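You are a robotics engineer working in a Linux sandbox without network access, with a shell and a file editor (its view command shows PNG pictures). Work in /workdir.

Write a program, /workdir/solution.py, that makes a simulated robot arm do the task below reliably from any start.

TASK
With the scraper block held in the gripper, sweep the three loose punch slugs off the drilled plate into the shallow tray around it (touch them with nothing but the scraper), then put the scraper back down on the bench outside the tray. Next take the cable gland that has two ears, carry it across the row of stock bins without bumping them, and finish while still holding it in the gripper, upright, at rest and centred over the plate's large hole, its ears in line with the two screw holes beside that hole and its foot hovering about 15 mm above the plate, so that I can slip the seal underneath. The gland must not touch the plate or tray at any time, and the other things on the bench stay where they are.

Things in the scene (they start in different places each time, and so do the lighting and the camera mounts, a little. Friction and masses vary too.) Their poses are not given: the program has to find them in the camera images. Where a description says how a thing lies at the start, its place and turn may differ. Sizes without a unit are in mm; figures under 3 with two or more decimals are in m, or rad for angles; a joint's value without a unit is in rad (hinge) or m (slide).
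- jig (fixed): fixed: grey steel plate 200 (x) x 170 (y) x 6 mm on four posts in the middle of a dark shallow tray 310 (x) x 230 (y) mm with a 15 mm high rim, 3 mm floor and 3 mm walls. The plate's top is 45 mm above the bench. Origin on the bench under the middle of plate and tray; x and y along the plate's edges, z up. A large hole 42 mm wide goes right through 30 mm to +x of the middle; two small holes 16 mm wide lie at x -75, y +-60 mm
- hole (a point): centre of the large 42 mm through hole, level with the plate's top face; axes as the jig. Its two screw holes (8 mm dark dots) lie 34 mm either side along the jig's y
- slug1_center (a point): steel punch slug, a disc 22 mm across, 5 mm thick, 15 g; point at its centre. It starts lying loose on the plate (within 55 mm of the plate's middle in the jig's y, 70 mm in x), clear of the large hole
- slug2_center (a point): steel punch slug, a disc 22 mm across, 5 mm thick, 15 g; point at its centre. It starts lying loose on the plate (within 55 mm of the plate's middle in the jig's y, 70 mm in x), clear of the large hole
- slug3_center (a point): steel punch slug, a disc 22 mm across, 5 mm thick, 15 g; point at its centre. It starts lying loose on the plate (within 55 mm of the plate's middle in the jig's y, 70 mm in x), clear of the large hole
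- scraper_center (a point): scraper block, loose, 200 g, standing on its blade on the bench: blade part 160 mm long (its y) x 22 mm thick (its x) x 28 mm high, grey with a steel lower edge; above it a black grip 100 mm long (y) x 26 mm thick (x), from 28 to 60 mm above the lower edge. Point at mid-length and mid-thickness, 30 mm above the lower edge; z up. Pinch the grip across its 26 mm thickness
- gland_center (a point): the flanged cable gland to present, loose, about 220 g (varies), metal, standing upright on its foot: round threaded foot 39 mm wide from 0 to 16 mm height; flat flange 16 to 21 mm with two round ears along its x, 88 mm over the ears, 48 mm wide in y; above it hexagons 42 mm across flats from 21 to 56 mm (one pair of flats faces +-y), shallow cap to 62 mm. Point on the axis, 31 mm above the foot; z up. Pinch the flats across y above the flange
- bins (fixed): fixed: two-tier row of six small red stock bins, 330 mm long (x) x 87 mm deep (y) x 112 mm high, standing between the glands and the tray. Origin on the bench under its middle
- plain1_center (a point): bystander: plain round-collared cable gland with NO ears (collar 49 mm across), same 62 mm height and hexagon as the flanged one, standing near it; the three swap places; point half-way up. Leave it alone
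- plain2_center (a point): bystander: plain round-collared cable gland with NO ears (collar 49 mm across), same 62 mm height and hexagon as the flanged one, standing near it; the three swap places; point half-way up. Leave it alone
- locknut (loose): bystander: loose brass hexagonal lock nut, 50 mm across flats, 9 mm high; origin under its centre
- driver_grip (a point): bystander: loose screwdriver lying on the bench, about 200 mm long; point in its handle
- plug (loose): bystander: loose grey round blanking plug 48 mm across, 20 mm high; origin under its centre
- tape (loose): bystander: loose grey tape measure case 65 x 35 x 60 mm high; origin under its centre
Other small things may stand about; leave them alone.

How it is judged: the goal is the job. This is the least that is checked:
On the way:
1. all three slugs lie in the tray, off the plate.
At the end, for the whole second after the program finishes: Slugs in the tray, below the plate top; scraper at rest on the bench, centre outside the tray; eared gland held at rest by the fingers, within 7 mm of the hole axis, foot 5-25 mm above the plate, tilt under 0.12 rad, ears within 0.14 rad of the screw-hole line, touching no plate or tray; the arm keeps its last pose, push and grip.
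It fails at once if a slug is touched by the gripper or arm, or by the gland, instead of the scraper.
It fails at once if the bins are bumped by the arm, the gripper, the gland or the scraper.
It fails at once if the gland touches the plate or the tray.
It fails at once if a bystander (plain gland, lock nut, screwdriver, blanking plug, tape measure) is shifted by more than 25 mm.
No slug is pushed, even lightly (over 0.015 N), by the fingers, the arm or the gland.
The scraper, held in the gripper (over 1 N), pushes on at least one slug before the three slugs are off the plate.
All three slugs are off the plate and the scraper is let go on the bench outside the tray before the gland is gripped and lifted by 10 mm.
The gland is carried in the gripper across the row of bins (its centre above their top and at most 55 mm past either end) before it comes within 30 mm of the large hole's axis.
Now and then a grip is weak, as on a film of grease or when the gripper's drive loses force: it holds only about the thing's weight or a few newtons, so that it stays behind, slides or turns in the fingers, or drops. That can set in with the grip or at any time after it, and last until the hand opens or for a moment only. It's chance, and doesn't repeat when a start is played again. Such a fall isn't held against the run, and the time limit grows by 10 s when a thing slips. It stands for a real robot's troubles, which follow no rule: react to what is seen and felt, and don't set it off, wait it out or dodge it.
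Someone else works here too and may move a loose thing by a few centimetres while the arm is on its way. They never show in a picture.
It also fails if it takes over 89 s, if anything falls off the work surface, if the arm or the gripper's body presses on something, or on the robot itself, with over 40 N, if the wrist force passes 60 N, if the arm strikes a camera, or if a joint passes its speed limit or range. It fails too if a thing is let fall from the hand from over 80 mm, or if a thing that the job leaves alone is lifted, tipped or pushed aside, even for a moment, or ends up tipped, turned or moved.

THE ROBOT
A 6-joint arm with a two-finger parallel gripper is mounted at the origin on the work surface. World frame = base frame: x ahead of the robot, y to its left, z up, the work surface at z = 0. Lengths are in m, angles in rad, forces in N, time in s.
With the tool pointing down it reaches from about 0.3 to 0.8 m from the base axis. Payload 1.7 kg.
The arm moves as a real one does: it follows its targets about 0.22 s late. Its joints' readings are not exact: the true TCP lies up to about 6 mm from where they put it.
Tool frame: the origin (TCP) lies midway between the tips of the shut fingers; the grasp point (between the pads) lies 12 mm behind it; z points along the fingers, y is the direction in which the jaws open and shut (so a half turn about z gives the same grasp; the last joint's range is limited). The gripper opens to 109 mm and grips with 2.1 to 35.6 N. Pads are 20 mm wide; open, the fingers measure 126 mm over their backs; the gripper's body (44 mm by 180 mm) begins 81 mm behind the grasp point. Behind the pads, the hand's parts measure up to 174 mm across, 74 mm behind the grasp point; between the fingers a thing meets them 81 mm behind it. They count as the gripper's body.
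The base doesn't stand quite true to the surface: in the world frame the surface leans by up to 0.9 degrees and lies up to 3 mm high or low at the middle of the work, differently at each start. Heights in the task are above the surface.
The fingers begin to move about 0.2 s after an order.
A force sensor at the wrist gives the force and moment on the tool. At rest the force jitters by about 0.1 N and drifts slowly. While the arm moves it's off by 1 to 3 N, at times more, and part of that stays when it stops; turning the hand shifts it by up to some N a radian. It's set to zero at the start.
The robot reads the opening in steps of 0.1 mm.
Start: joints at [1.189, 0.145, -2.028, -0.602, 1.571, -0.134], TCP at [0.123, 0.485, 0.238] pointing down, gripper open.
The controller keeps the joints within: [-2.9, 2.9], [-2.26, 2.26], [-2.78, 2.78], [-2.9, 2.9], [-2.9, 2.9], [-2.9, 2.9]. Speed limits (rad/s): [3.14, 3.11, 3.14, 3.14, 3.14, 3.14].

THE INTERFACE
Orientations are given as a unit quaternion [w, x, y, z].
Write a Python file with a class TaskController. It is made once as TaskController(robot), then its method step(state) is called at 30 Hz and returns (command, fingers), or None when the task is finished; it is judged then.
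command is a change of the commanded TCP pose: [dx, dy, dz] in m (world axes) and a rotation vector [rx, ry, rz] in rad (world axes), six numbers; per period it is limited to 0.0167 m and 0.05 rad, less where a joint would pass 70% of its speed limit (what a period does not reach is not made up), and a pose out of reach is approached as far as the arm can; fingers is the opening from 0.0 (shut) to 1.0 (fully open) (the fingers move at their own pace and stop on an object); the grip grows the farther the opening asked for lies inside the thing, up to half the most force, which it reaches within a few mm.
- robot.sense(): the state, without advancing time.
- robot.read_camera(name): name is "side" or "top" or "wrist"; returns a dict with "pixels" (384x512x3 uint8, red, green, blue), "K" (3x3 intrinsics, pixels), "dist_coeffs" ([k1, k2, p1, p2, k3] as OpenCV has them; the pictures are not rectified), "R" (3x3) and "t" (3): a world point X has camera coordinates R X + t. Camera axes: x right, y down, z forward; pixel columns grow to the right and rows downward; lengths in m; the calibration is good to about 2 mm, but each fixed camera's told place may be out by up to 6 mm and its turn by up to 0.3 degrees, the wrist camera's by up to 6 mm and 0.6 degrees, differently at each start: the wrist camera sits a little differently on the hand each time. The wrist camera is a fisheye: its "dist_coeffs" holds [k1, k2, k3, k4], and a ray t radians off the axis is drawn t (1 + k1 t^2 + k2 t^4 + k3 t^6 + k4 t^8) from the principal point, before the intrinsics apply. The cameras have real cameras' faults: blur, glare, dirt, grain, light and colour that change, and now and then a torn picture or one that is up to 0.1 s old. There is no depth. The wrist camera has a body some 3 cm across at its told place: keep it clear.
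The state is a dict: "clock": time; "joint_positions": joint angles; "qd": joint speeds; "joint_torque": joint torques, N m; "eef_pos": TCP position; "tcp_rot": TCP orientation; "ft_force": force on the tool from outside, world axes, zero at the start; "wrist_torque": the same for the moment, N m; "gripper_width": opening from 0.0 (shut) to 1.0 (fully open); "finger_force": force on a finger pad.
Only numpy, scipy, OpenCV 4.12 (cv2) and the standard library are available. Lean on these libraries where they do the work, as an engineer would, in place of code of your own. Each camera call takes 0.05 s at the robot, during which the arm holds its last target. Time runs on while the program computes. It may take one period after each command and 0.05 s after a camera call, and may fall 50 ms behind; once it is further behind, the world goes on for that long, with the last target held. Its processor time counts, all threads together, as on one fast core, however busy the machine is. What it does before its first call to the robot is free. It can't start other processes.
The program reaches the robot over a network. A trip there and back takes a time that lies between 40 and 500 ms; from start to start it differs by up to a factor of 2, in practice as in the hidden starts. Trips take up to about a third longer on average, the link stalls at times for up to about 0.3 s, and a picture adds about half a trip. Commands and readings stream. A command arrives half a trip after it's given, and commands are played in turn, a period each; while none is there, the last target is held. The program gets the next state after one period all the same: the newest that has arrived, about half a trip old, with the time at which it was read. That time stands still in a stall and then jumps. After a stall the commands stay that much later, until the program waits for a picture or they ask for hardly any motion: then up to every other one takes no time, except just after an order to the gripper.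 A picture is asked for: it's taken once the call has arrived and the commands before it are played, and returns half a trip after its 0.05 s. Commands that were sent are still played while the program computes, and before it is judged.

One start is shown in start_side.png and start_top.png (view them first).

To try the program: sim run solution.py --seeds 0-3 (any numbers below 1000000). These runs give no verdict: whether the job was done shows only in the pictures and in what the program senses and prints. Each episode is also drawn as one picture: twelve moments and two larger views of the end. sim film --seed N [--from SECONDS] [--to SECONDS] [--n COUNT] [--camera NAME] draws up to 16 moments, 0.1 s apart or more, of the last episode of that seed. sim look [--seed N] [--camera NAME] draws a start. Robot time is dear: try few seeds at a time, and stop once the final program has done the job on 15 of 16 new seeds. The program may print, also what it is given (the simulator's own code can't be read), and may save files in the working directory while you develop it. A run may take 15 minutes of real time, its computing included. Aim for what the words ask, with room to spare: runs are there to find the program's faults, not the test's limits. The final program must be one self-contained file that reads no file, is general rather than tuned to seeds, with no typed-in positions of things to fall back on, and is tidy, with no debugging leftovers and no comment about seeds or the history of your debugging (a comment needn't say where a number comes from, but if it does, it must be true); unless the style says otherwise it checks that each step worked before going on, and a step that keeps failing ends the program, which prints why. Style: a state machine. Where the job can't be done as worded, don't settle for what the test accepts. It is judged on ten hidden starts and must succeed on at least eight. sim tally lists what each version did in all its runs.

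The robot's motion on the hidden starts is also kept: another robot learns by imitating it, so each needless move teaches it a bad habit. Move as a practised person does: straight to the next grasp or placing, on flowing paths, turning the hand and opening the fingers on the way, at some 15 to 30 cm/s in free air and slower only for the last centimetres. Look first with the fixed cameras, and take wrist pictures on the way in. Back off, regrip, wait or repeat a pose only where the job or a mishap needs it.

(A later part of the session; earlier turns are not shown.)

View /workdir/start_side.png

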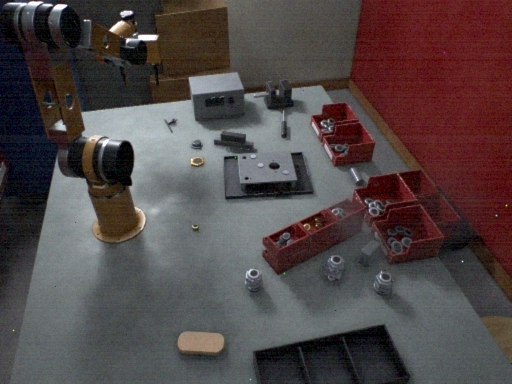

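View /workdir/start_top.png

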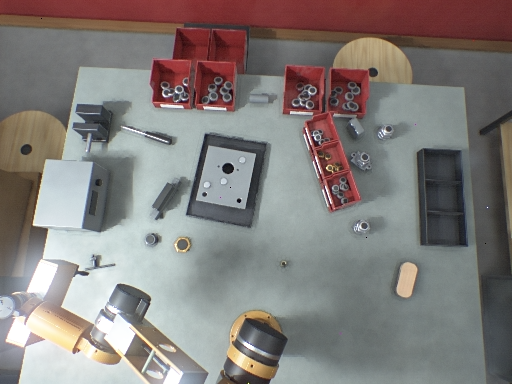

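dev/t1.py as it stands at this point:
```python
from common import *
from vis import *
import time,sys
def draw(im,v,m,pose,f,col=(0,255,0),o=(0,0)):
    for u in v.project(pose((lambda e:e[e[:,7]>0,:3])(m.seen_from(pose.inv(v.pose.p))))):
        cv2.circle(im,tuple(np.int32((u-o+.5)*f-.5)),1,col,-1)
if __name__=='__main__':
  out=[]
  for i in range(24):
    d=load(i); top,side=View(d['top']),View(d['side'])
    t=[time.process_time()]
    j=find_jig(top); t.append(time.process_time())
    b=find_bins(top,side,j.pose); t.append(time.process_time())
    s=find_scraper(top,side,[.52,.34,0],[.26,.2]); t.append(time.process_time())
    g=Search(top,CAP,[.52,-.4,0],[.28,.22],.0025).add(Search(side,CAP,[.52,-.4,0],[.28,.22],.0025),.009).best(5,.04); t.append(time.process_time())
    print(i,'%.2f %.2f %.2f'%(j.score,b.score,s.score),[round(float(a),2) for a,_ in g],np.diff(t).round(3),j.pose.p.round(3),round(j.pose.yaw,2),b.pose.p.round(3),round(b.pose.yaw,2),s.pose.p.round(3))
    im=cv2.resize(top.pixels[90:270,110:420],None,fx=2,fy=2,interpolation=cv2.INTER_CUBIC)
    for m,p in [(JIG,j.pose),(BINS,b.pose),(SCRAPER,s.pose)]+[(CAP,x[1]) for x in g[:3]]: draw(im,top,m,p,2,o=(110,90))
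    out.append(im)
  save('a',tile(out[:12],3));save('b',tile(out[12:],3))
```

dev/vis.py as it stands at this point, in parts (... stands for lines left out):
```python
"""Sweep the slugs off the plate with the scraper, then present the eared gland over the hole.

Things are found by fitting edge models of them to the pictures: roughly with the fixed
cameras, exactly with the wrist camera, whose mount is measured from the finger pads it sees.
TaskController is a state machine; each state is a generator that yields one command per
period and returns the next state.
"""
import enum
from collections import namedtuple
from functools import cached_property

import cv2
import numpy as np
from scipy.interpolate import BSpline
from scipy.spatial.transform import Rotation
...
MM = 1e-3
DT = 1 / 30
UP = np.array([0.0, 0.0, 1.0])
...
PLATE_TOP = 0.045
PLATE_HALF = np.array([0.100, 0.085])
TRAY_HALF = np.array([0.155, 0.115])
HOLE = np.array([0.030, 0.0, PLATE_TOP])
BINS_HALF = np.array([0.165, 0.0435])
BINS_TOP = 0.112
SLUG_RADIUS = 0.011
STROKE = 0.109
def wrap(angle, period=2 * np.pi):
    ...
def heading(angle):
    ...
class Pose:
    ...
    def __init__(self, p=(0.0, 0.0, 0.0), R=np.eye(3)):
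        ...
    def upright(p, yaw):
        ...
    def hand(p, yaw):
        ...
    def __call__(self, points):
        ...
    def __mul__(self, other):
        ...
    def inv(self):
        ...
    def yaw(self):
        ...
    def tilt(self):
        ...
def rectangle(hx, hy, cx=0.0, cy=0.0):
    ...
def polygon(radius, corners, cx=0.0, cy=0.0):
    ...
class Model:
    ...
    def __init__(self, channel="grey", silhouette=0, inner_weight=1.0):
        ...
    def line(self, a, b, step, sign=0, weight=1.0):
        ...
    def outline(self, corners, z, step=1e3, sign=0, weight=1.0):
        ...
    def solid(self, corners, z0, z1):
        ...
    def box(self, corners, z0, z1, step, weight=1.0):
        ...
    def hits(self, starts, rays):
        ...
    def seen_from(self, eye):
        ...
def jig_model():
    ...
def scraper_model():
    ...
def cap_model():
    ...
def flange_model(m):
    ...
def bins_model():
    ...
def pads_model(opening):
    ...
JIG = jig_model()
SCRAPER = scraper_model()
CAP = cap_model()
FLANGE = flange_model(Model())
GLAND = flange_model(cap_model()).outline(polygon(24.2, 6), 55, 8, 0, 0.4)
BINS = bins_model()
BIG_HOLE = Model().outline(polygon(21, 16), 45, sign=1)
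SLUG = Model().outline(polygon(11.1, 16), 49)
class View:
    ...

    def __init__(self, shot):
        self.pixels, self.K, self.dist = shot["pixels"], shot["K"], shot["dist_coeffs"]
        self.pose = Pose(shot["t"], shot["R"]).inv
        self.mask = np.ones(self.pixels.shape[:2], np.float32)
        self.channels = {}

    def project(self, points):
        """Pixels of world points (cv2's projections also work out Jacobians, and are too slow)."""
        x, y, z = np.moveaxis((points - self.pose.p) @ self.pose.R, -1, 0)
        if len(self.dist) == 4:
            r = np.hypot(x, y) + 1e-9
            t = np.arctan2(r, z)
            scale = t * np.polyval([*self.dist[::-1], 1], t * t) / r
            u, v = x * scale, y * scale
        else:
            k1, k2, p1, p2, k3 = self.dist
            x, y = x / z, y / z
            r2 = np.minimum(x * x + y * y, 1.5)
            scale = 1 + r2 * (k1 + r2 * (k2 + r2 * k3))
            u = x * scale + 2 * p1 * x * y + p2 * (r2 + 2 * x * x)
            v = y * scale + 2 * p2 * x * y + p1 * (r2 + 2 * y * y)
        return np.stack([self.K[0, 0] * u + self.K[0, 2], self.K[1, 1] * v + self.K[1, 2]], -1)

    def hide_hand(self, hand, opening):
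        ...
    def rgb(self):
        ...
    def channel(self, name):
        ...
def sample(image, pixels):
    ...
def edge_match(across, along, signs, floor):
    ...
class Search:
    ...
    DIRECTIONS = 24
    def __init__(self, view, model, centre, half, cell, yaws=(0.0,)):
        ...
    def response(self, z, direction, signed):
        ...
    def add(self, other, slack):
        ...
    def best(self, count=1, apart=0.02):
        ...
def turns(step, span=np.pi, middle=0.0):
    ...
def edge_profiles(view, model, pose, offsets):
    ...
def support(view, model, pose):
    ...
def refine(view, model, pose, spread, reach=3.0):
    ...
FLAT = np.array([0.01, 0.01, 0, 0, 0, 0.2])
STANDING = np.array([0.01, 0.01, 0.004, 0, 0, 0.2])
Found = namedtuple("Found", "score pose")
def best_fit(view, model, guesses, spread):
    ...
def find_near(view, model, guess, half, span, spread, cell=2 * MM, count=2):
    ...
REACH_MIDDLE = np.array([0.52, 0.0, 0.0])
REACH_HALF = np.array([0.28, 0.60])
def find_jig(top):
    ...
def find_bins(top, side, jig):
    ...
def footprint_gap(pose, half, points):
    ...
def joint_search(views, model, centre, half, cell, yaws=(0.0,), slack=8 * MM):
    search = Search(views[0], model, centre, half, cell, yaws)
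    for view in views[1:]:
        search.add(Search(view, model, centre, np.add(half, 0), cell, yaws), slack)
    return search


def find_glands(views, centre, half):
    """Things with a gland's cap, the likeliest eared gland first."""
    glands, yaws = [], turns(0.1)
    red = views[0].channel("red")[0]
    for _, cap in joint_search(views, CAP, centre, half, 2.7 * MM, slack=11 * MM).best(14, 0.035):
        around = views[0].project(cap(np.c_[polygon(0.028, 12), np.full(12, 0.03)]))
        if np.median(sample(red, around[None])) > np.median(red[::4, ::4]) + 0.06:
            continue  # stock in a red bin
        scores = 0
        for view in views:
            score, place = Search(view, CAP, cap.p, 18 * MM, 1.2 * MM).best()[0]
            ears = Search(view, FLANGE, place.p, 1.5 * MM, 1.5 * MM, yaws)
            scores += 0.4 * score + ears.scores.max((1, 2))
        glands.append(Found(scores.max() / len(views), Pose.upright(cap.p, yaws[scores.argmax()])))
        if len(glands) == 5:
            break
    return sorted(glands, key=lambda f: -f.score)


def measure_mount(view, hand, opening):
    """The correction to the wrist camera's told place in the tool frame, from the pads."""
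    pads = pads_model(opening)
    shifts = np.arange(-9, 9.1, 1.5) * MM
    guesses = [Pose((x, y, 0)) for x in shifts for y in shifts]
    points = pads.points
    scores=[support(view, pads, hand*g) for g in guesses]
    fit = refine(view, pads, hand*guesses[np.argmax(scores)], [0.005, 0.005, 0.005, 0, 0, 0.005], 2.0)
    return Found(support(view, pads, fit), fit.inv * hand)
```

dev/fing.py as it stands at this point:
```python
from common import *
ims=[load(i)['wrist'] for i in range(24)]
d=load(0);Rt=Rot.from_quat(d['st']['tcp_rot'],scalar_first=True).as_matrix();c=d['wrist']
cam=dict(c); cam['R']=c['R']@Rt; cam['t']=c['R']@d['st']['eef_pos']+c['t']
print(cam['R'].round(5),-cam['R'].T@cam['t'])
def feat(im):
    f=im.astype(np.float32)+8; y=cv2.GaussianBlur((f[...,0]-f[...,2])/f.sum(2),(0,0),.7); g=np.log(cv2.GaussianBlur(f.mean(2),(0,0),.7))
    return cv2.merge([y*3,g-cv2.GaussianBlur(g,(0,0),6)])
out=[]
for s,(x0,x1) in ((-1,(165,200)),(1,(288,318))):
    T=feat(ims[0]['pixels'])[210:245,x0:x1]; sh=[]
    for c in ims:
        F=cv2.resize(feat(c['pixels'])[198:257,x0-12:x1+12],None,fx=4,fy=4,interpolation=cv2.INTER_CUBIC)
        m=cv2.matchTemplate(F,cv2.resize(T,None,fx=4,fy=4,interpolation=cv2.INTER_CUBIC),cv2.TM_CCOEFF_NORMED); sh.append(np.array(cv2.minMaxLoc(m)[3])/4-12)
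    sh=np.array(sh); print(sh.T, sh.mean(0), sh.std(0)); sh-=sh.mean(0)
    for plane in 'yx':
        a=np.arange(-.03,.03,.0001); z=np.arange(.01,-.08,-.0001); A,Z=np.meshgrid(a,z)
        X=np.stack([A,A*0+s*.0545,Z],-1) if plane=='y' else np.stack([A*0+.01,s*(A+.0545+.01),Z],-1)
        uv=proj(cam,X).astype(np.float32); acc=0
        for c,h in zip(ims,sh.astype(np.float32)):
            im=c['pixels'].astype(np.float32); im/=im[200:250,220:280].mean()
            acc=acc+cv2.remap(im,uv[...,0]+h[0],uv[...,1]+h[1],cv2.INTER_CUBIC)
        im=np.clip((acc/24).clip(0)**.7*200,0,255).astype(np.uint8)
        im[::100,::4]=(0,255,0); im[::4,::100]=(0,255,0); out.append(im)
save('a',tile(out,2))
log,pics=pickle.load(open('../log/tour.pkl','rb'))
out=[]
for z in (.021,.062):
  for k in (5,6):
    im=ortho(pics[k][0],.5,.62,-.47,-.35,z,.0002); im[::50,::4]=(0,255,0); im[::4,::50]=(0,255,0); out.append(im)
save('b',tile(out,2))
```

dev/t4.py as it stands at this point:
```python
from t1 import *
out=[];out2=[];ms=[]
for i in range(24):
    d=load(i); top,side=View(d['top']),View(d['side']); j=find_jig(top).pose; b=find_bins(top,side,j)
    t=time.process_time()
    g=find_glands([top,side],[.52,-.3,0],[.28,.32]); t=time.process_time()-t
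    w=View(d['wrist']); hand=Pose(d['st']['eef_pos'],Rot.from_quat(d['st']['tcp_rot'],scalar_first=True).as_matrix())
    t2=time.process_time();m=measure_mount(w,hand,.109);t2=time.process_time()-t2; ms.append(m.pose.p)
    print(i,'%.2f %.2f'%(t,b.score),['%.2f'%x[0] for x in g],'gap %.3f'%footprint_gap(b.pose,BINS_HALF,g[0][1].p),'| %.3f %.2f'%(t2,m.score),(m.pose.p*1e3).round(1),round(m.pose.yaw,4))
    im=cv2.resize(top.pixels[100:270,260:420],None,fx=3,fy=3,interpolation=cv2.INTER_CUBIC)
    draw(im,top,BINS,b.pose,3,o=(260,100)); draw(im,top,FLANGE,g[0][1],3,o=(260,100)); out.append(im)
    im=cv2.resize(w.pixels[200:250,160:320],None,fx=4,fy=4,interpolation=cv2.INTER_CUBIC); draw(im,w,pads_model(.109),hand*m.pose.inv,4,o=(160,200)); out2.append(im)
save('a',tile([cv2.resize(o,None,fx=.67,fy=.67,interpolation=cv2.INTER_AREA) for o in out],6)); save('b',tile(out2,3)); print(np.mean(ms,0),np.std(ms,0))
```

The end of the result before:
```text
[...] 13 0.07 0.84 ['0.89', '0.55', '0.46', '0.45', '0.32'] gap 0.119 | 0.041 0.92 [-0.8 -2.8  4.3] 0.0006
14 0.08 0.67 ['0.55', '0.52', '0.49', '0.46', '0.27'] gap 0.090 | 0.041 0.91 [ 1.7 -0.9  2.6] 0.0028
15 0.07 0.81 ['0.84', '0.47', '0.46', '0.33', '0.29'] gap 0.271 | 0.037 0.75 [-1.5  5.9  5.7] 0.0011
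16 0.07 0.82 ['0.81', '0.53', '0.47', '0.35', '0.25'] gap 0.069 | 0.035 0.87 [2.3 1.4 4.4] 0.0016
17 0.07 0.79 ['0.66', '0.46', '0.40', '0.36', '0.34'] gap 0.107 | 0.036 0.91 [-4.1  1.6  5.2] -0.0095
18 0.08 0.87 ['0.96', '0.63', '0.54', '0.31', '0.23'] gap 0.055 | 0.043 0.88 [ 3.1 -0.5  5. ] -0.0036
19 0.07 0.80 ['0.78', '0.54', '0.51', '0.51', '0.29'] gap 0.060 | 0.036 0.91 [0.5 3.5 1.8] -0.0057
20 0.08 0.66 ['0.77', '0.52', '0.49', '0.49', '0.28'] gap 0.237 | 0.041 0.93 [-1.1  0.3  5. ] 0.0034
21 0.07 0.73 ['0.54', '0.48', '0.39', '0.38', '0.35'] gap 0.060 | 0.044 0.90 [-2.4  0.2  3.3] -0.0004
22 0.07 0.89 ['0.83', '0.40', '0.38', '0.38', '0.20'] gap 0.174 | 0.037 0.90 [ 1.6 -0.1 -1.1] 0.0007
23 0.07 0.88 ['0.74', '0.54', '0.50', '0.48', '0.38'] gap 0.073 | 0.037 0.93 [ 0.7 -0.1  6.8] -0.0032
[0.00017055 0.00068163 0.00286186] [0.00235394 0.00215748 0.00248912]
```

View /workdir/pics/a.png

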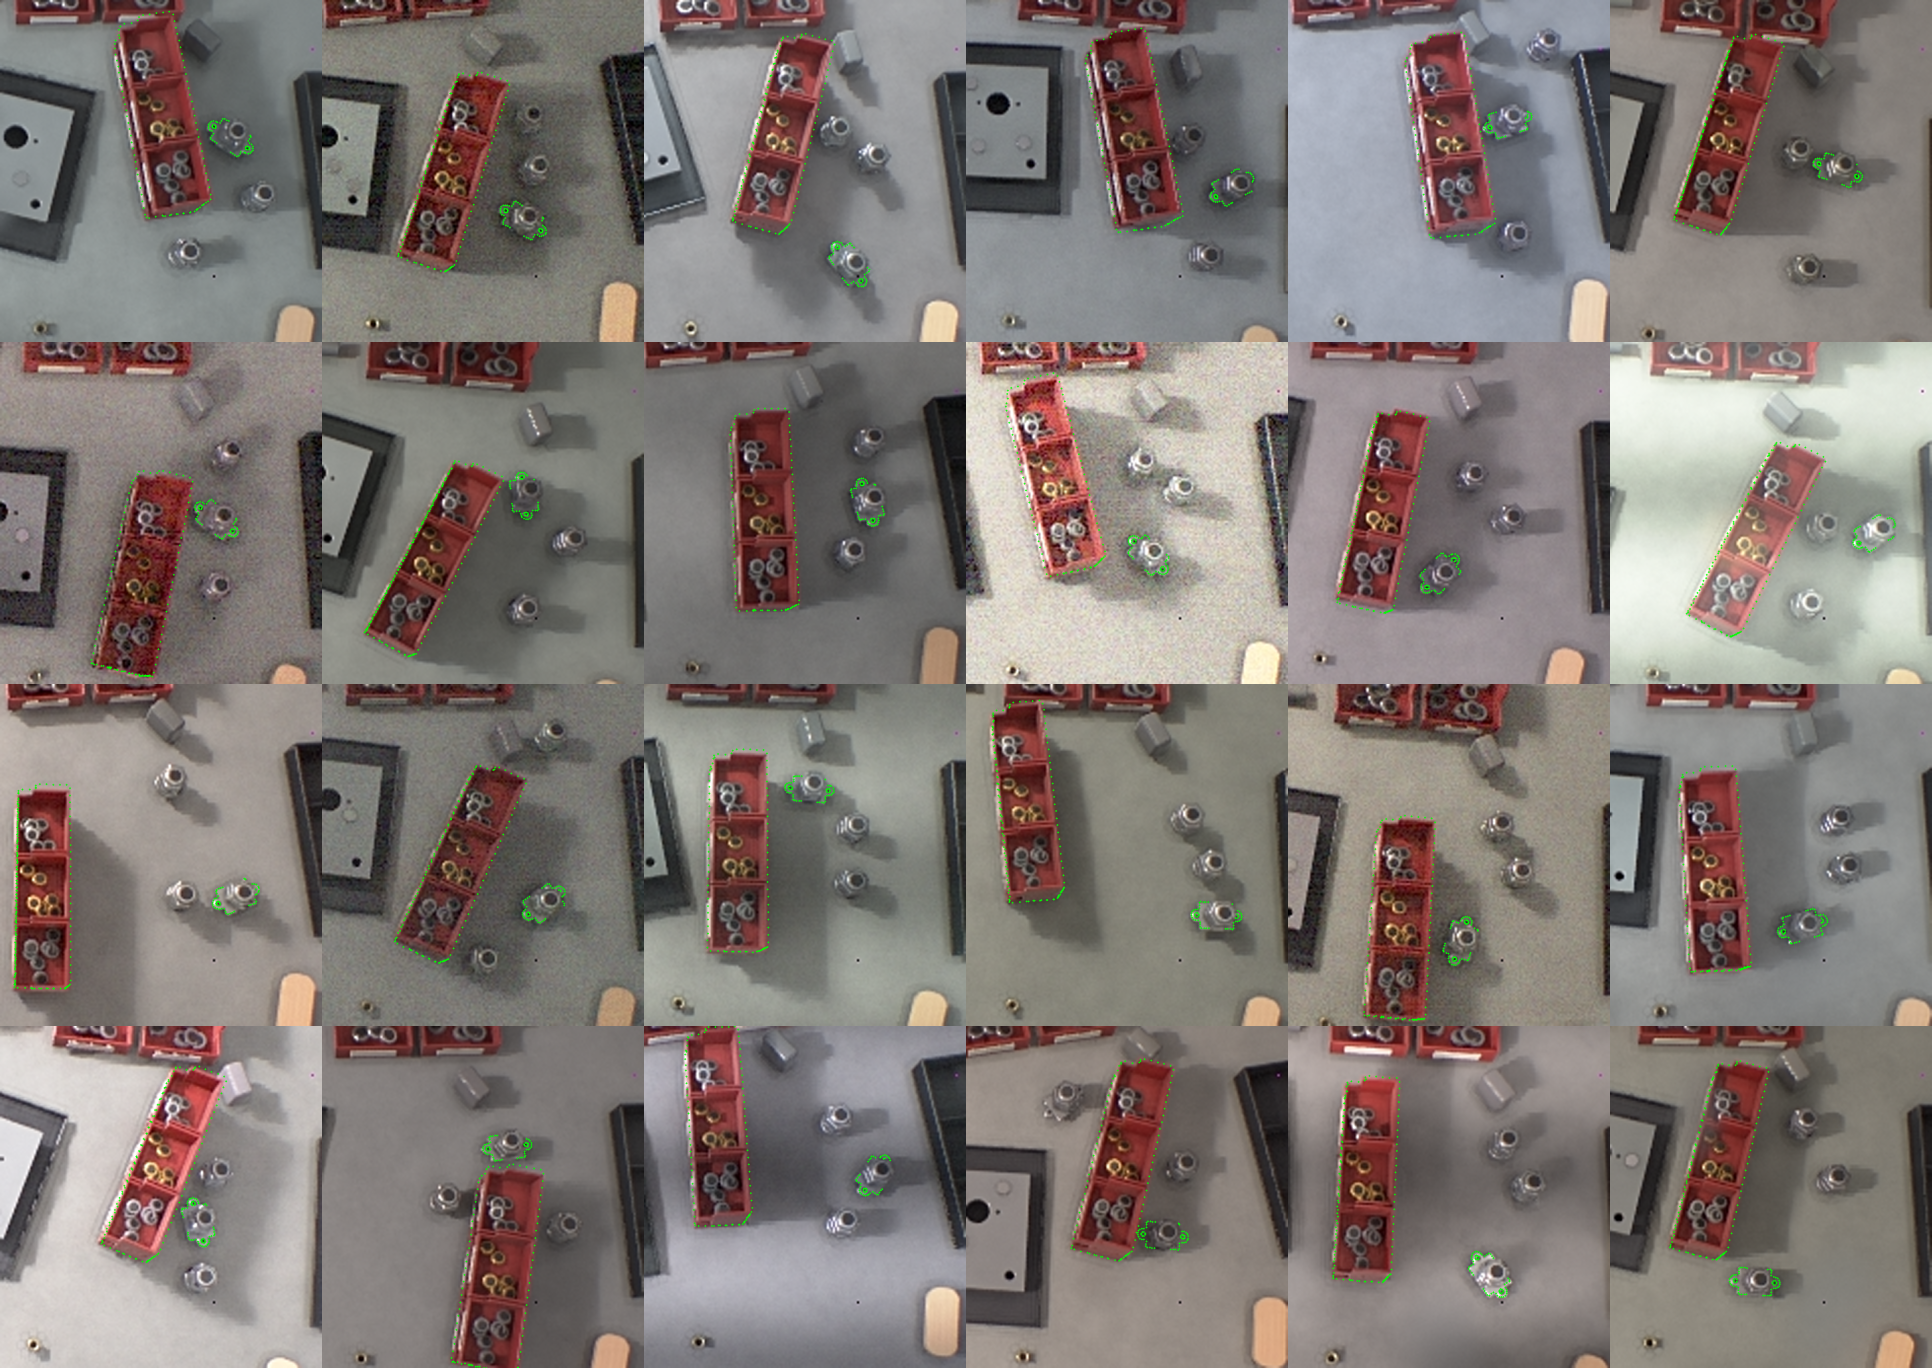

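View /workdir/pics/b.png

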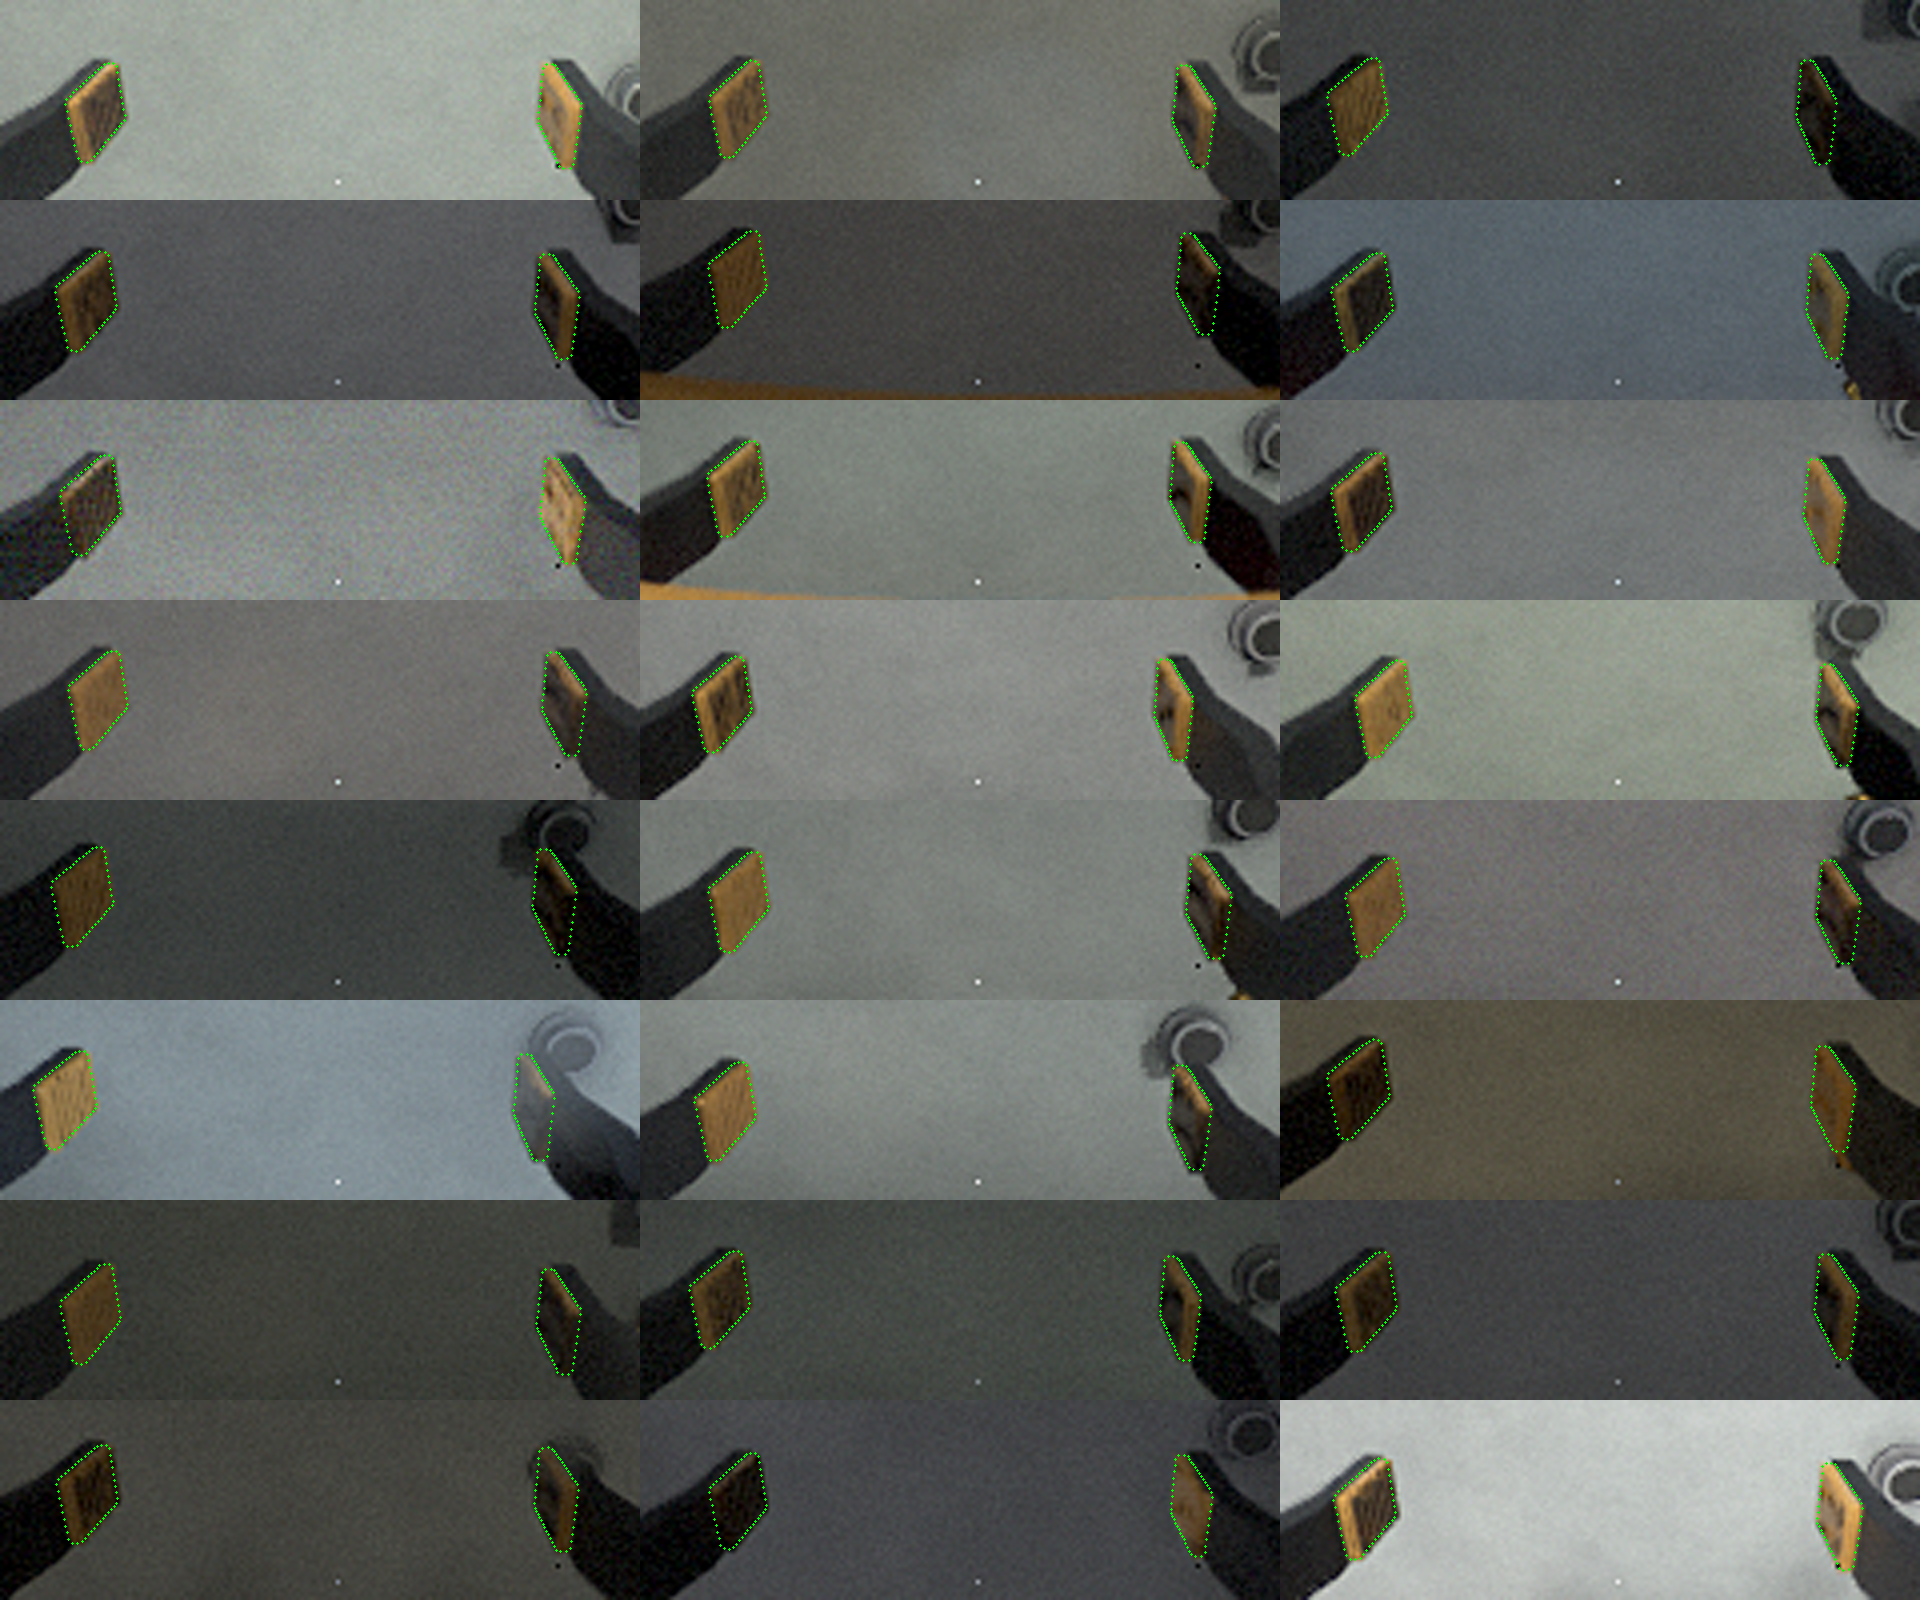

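```bash
cd /workdir/dev; python3 - <<'E'
s=open('vis.py').read()
a=s.index('def find_glands'); b=s.index('def measure_mount')
s=s[:a]+'''def find_glands(views, bins, centre, half):
    """Things with a gland's cap, the likeliest eared gland first."""
    glands, yaws = [], turns(0.1)
    red = views[0].channel("red")[0]
    for _, cap in Search(views[0], CAP, centre, half, 2 * MM).best(24, 0.035):
        around = views[0].project(cap(np.c_[polygon(0.028, 12), np.full(12, 0.03)]))
        if np.median(sample(red, around[None])) > np.median(red[::4, ::4]) + 0.06:
            continue  # stock in a red bin
        scores, flange = [], bins.inv(cap([[0, 0, 0.021]]))
        for view in views:
            if view is views[0] or not BINS.hits(flange, bins.inv(view.pose.p) - flange)[0]:
                score, place = Search(view, CAP, cap.p, 18 * MM, 1.2 * MM).best()[0]
                ears = Search(view, FLANGE, place.p, 1.5 * MM, 1.5 * MM, yaws)
                scores.append(0.4 * score + ears.scores.max((1, 2)))
        scores = np.mean(scores, 0)
        glands.append(Found(scores.max(), Pose.upright(cap.p, yaws[scores.argmax()])))
        if len(glands) == 6:
            break
    return sorted(glands, key=lambda f: -f.score)


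def find_slugs(views, jigs):
    """Scores for a slug at each place on the plate, given the jig's pose in each picture."""
    total = None
    for view, jig in zip(views, jigs):
        search = Search(view.moved(jig.inv), SLUG, (0, 0, 0), PLATE_HALF - 5 * MM, 1.5 * MM)
        if total is None: total=search
        else: total.add(search, 1.5*MM)
    return total


'''+s[b:]
s=s.replace('''    def project(self''','''    def moved(self, frame):
        """The same picture, with the world mapped by frame."""
        view = copy.copy(self)
        view.pose = frame * self.pose
        return view

    def project(self''').replace("import enum","import copy\nimport enum")
open('vis.py','w').write(s)
E
sed -i 's/find_glands(\[top,side\],/find_glands([top,side],b.pose,/' t4.py; python3 t4.py | cut -c1-85
cat > t5.py <<'E'
from t1 import *
np.set_printoptions(precision=1,suppress=True,linewidth=200)
log,pics=pickle.load(open('../log/tour.pkl','rb'))
H=lambda st:Pose(st['eef_pos'],Rot.from_quat(st['tcp_rot'],scalar_first=True).as_matrix())
m0=None
for k,p in enumerate(pics):
    w=View(p[0]); hand=H(p[3]); op=p[3]['gripper_width']*.109
    ms=[measure_mount(w,hand,op+g) for g in (0,.001,.002)]
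    print(k,round(op,3),[(round(m.score,2),m.pose.p*1e3) for m in ms])
    m0=m0 or ms[0].pose
    w.pose=hand*m0*hand.inv*w.pose; w.hide_hand(hand,op)
    M,g=[(SCRAPER,Pose.upright([.6,.37,0],-.25)),(JIG,Pose.upright([.538,-.037,0],-.27)),(GLAND,Pose.upright([.555,-.42,0],-2.2))][min(k//2,2)]
    t=time.process_time(); f=find_near(w,M,g,.04,.6,STANDING*[1,1,3,1,1,1]); print('    ',round(time.process_time()-t,3),round(f.score,2),f.pose.p*1e3,round(f.pose.yaw,3))
for i in range(24):
    d=load(i); top,side=View(d['top']),View(d['side']); j=find_jig(top).pose; js=find_near(side,JIG,j,.02,.05,FLAT,.003)
    print(i,round(js.score,2),(js.pose.p-j.p)*1e3,' '.join('%.2f(%d,%d)'%(a,*(p.p[:2]*1e3)) for a,p in find_slugs([top,side],[j,js.pose]).best(6,.018)))
E
python3 t5.py
```

```text
0 0.08 0.63 ['0.84', '0.61', '0.60', '0.35', '0.31', '0.30'] gap 0.082 | 0.039 0.92 [
1 0.09 0.89 ['0.89', '0.50', '0.41', '0.38', '0.37', '0.29'] gap 0.099 | 0.040 0.86 [
2 0.09 0.85 ['0.76', '0.52', '0.49', '0.41', '0.38', '0.38'] gap 0.124 | 0.038 0.90 [
3 0.10 0.63 ['0.78', '0.50', '0.49', '0.43', '0.37', '0.19'] gap 0.124 | 0.041 0.93 [
4 0.09 0.60 ['0.85', '0.54', '0.48', '0.47', '0.32', '0.32'] gap 0.073 | 0.039 0.91 [
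5 0.08 0.92 ['0.71', '0.56', '0.45', '0.36', '0.33', '0.17'] gap 0.159 | 0.038 0.93 [
6 0.08 0.81 ['0.75', '0.42', '0.37', '0.34', '0.29', '0.28'] gap 0.070 | 0.038 0.88 [
7 0.09 0.91 ['0.65', '0.56', '0.55', '0.36', '0.30', '0.17'] gap 0.057 | 0.036 0.91 [
8 0.09 0.70 ['0.94', '0.53', '0.53', '0.48', '0.23', '0.21'] gap 0.150 | 0.037 0.94 [
9 0.09 0.59 ['0.81', '0.50', '0.48', '0.36', '0.22', '0.21'] gap 0.092 | 0.039 0.88 [
10 0.09 0.84 ['0.81', '0.54', '0.43', '0.42', '0.29', '0.17'] gap 0.079 | 0.038 0.93 
11 0.08 0.81 ['0.89', '0.50', '0.45', '0.43', '0.42', '0.36'] gap 0.141 | 0.036 0.91 
12 0.09 0.90 ['0.75', '0.48', '0.47', '0.43', '0.39', '0.22'] gap 0.295 | 0.038 0.91 
13 0.09 0.84 ['0.91', '0.47', '0.47', '0.37', '0.32', '0.24'] gap 0.119 | 0.037 0.92 
14 0.09 0.67 ['0.55', '0.53', '0.52', '0.46', '0.40', '0.28'] gap 0.090 | 0.035 0.91 
15 0.09 0.81 ['0.86', '0.47', '0.47', '0.33', '0.30', '0.21'] gap 0.271 | 0.038 0.75 
16 0.10 0.82 ['0.82', '0.53', '0.49', '0.47', '0.35', '0.31'] gap 0.070 | 0.041 0.87 
17 0.09 0.79 ['0.66', '0.53', '0.47', '0.42', '0.36', '0.34'] gap 0.108 | 0.040 0.91 
18 0.09 0.87 ['0.97', '0.63', '0.53', '0.30', '0.22', '0.22'] gap 0.056 | 0.037 0.88 
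19 0.09 0.80 ['0.79', '0.54', '0.53', '0.51', '0.38', '0.20'] gap 0.059 | 0.037 0.91 
20 0.09 0.66 ['0.76', '0.51', '0.49', '0.42', '0.35', '0.29'] gap 0.239 | 0.040 0.93 
21 0.08 0.73 ['0.54', '0.48', '0.39', '0.37', '0.34', '0.30'] gap 0.058 | 0.034 0.90 
22 0.07 0.89 ['0.83', '0.40', '0.38', '0.33', '0.29', '0.28'] gap 0.177 | 0.035 0.90 
23 0.09 0.88 ['0.73', '0.54', '0.51', '0.38', '0.35', '0.17'] gap 0.074 | 0.036 0.93 
[0.00017055 0.00068163 0.00286186] [0.00235394 0.00215748 0.00248912]
0 0.109 [(np.float64(0.84), array([ 3.7, -1.2,  2.8])), (np.float64(0.84), array([ 4.4, -1. ,  1.5])), (np.float64(0.84), array([ 5. , -0.9,  0.2]))]
     0.015 0.67 [590.6 368.3  -5.4] -0.236
1 0.065 [(np.float64(0.83), array([ 3.4, -1. ,  1.9])), (np.float64(0.83), array([ 4.5, -0.7, -0.3])), (np.float64(0.83), array([ 5.5, -0.5, -2.7]))]
     0.016 0.64 [589.6 367.3  -6. ] -0.24
2 0.065 [(np.float64(0.87), array([ 3.7, -0.8,  2.5])), (np.float64(0.87), array([ 4.7, -0.6,  0.4])), (np.float64(0.87), array([ 5.7, -0.4, -1.6]))]
     0.03 0.98 [529.9 -32.8  -1.2] -0.279
3 0.0 [(np.float64(0.4), array([ 4. , -1. ,  0.7])), (np.float64(0.37), array([ 7.1, -0.1, -4.9])), (np.float64(0.29), array([ 12.2,   1.2, -12.7]))]
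     0.03 0.96 [530.4 -33.6  -1.8] -0.277
4 0.076 [(np.float64(0.74), array([ 3.6, -1.1,  3.2])), (np.float64(0.74), array([ 4.5, -0.9,  1.5])), (np.float64(0.74), array([ 5.3, -0.8, -0.1]))]
     0.013 0.85 [ 560.1 -414.5   -2.2] -2.201
5 0.076 [(np.float64(0.7), array([ 3.2, -1.3,  3.8])), (np.float64(0.71), array([ 4. , -1.1,  2.2])), (np.float64(0.71), array([ 4.8, -1. ,  0.6]))]
     0.013 0.86 [ 558.4 -415.2   -3. ] -2.2
6 0.076 [(np.float64(0.75), array([ 3.1, -1.1,  3.6])), (np.float64(0.76), array([ 3.9, -0.9,  1.9])), (np.float64(0.76), array([ 4.8, -0.8,  0.2]))]
     0.012 0.86 [ 557.8 -415.7   -3.2] -2.205
0 0.72 [-8.  -1.2  0. ] 1.86(-76,-60) 1.78(-76,60) 1.21(-39,-22) 1.17(28,-6) 1.09(60,60) 1.07(-45,42)
1 0.69 [-1.3  3.7  0. ] 1.85(-76,60) 1.80(-76,-60) 1.16(30,-12) 0.96(37,4) 0.87(19,3) 0.61(-90,76)
2 0.79 [  5.3 -20.5   0. ] 1.83(-75,60) 1.82(-75,-60) 1.43(-63,-27) 1.22(18,1) 1.18(52,-48) 0.98(67,31)
3 0.72 [-0.1 -5.   0. ] 1.83(-76,-60) 1.81(-76,60) 1.29(-40,-45) 1.28(66,52) 1.24(-46,34) 1.02(30,-7)
4 0.61 [-1.   5.3  0. ] 1.84(-75,-61) 1.79(-75,58) 1.21(-1,22) 1.08(-49,45) 1.06(28,-6) 1.04(-67,-3)
5 0.72 [-2.9  5.4  0. ] 1.82(-76,-60) 1.81(-76,60) 1.47(28,-3) 0.78(-34,31) 0.78(78,-15) 0.77(27,57)
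6 0.78 [6.2 3.7 0. ] 1.84(-75,-60) 1.83(-75,60) 1.34(34,-4) 1.09(-7,-46) 1.04(-40,7) 0.72(10,61)
7 0.73 [0.5 2.8 0. ] 1.82(-76,-60) 1.79(-76,60) 1.31(-55,42) 1.27(18,51) 1.15(-22,1) 1.09(27,4)
8 0.71 [-2.6 -9.2  0. ] 1.87(-75,-60) 1.78(-75,60) 1.51(70,-24) 1.49(54,51) 1.33(-7,43) 1.08(34,-1)
9 0.6 [-13.    0.7  -0. ] 1.78(-75,-60) 1.76(-75,60) 1.20(-63,19) 0.96(24,4) 0.86(37,-9) 0.86(-42,-33)
10 0.6 [-1.4 13.6  0. ] 1.78(-75,60) 1.72(-75,-60) 1.34(-63,-10) 1.21(-18,18) 1.10(30,-7) 0.95(70,60)
11 0.61 [ 8.1  2.2 -0. ] 1.79(-75,-60) 1.74(-75,58) 1.00(-51,-1) 0.90(64,43) 0.86(52,-48) 0.76(22,1)
12 0.82 [-9.8  0.7  0. ] 1.79(-75,-61) 1.69(-75,58) 1.37(61,40) 1.35(33,-1) 1.08(-52,15) 0.91(-48,-36)
13 0.77 [-10.  -3.   0.] 1.82(-75,-60) 1.73(-15,31) 1.61(-66,49) 1.43(6,-39) 0.99(28,-6) 0.71(-88,-76)
14 0.59 [ -1.1 -13.   -0. ] 1.84(-75,-60) 1.80(-75,60) 1.28(31,-4) 0.88(-72,15) 0.81(16,39) 0.74(-7,-37)
15 0.72 [-1.7 -7.  -0. ] 1.76(34,54) 1.74(-25,-42) 1.69(-27,58) 1.69(-75,-61) 1.60(-73,58) 1.34(33,-6)
16 0.74 [3.6 1.9 0. ] 1.84(-75,-60) 1.77(-75,60) 1.30(27,-4) 0.97(6,-43) 0.80(-90,-75) 0.78(1,30)
17 0.73 [ 3.7 -8.1  0. ] 1.77(-76,60) 1.77(-76,-60) 1.48(-22,-21) 1.35(28,-4) 1.05(-72,-30) 0.90(-52,58)
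18 0.44 [-0.3 10.3  0. ] 1.81(-75,60) 1.66(-76,-61) 0.85(31,-12) 0.78(-90,-76) 0.64(-61,-49) 0.63(25,7)
19 0.71 [-1.  -3.1  0. ] 1.84(-76,-61) 1.80(-76,60) 1.20(60,64) 1.10(-28,3) 1.10(28,-7) 0.89(-6,-54)
20 0.76 [ 0.1 -3.7 -0. ] 1.83(-75,-60) 1.69(-75,60) 1.67(-42,31) 1.67(-42,-21) 1.67(-1,-57) 0.96(25,1)
21 0.63 [-9.8 -9.5  0. ] 1.82(-75,-60) 1.69(-76,60) 1.29(73,-40) 1.21(49,48) 1.18(24,-6) 0.93(-22,27)
22 0.8 [-1.4  0.5  0. ] 1.78(-76,-60) 1.68(-75,60) 1.29(27,1) 1.03(-9,49) 1.02(0,-42) 0.91(-91,-75)
23 0.7 [-10.    1.7   0. ] 1.88(-76,-60) 1.83(-76,60) 1.69(28,-57) 1.62(39,51) 1.59(-19,33) 1.19(28,-4)
```

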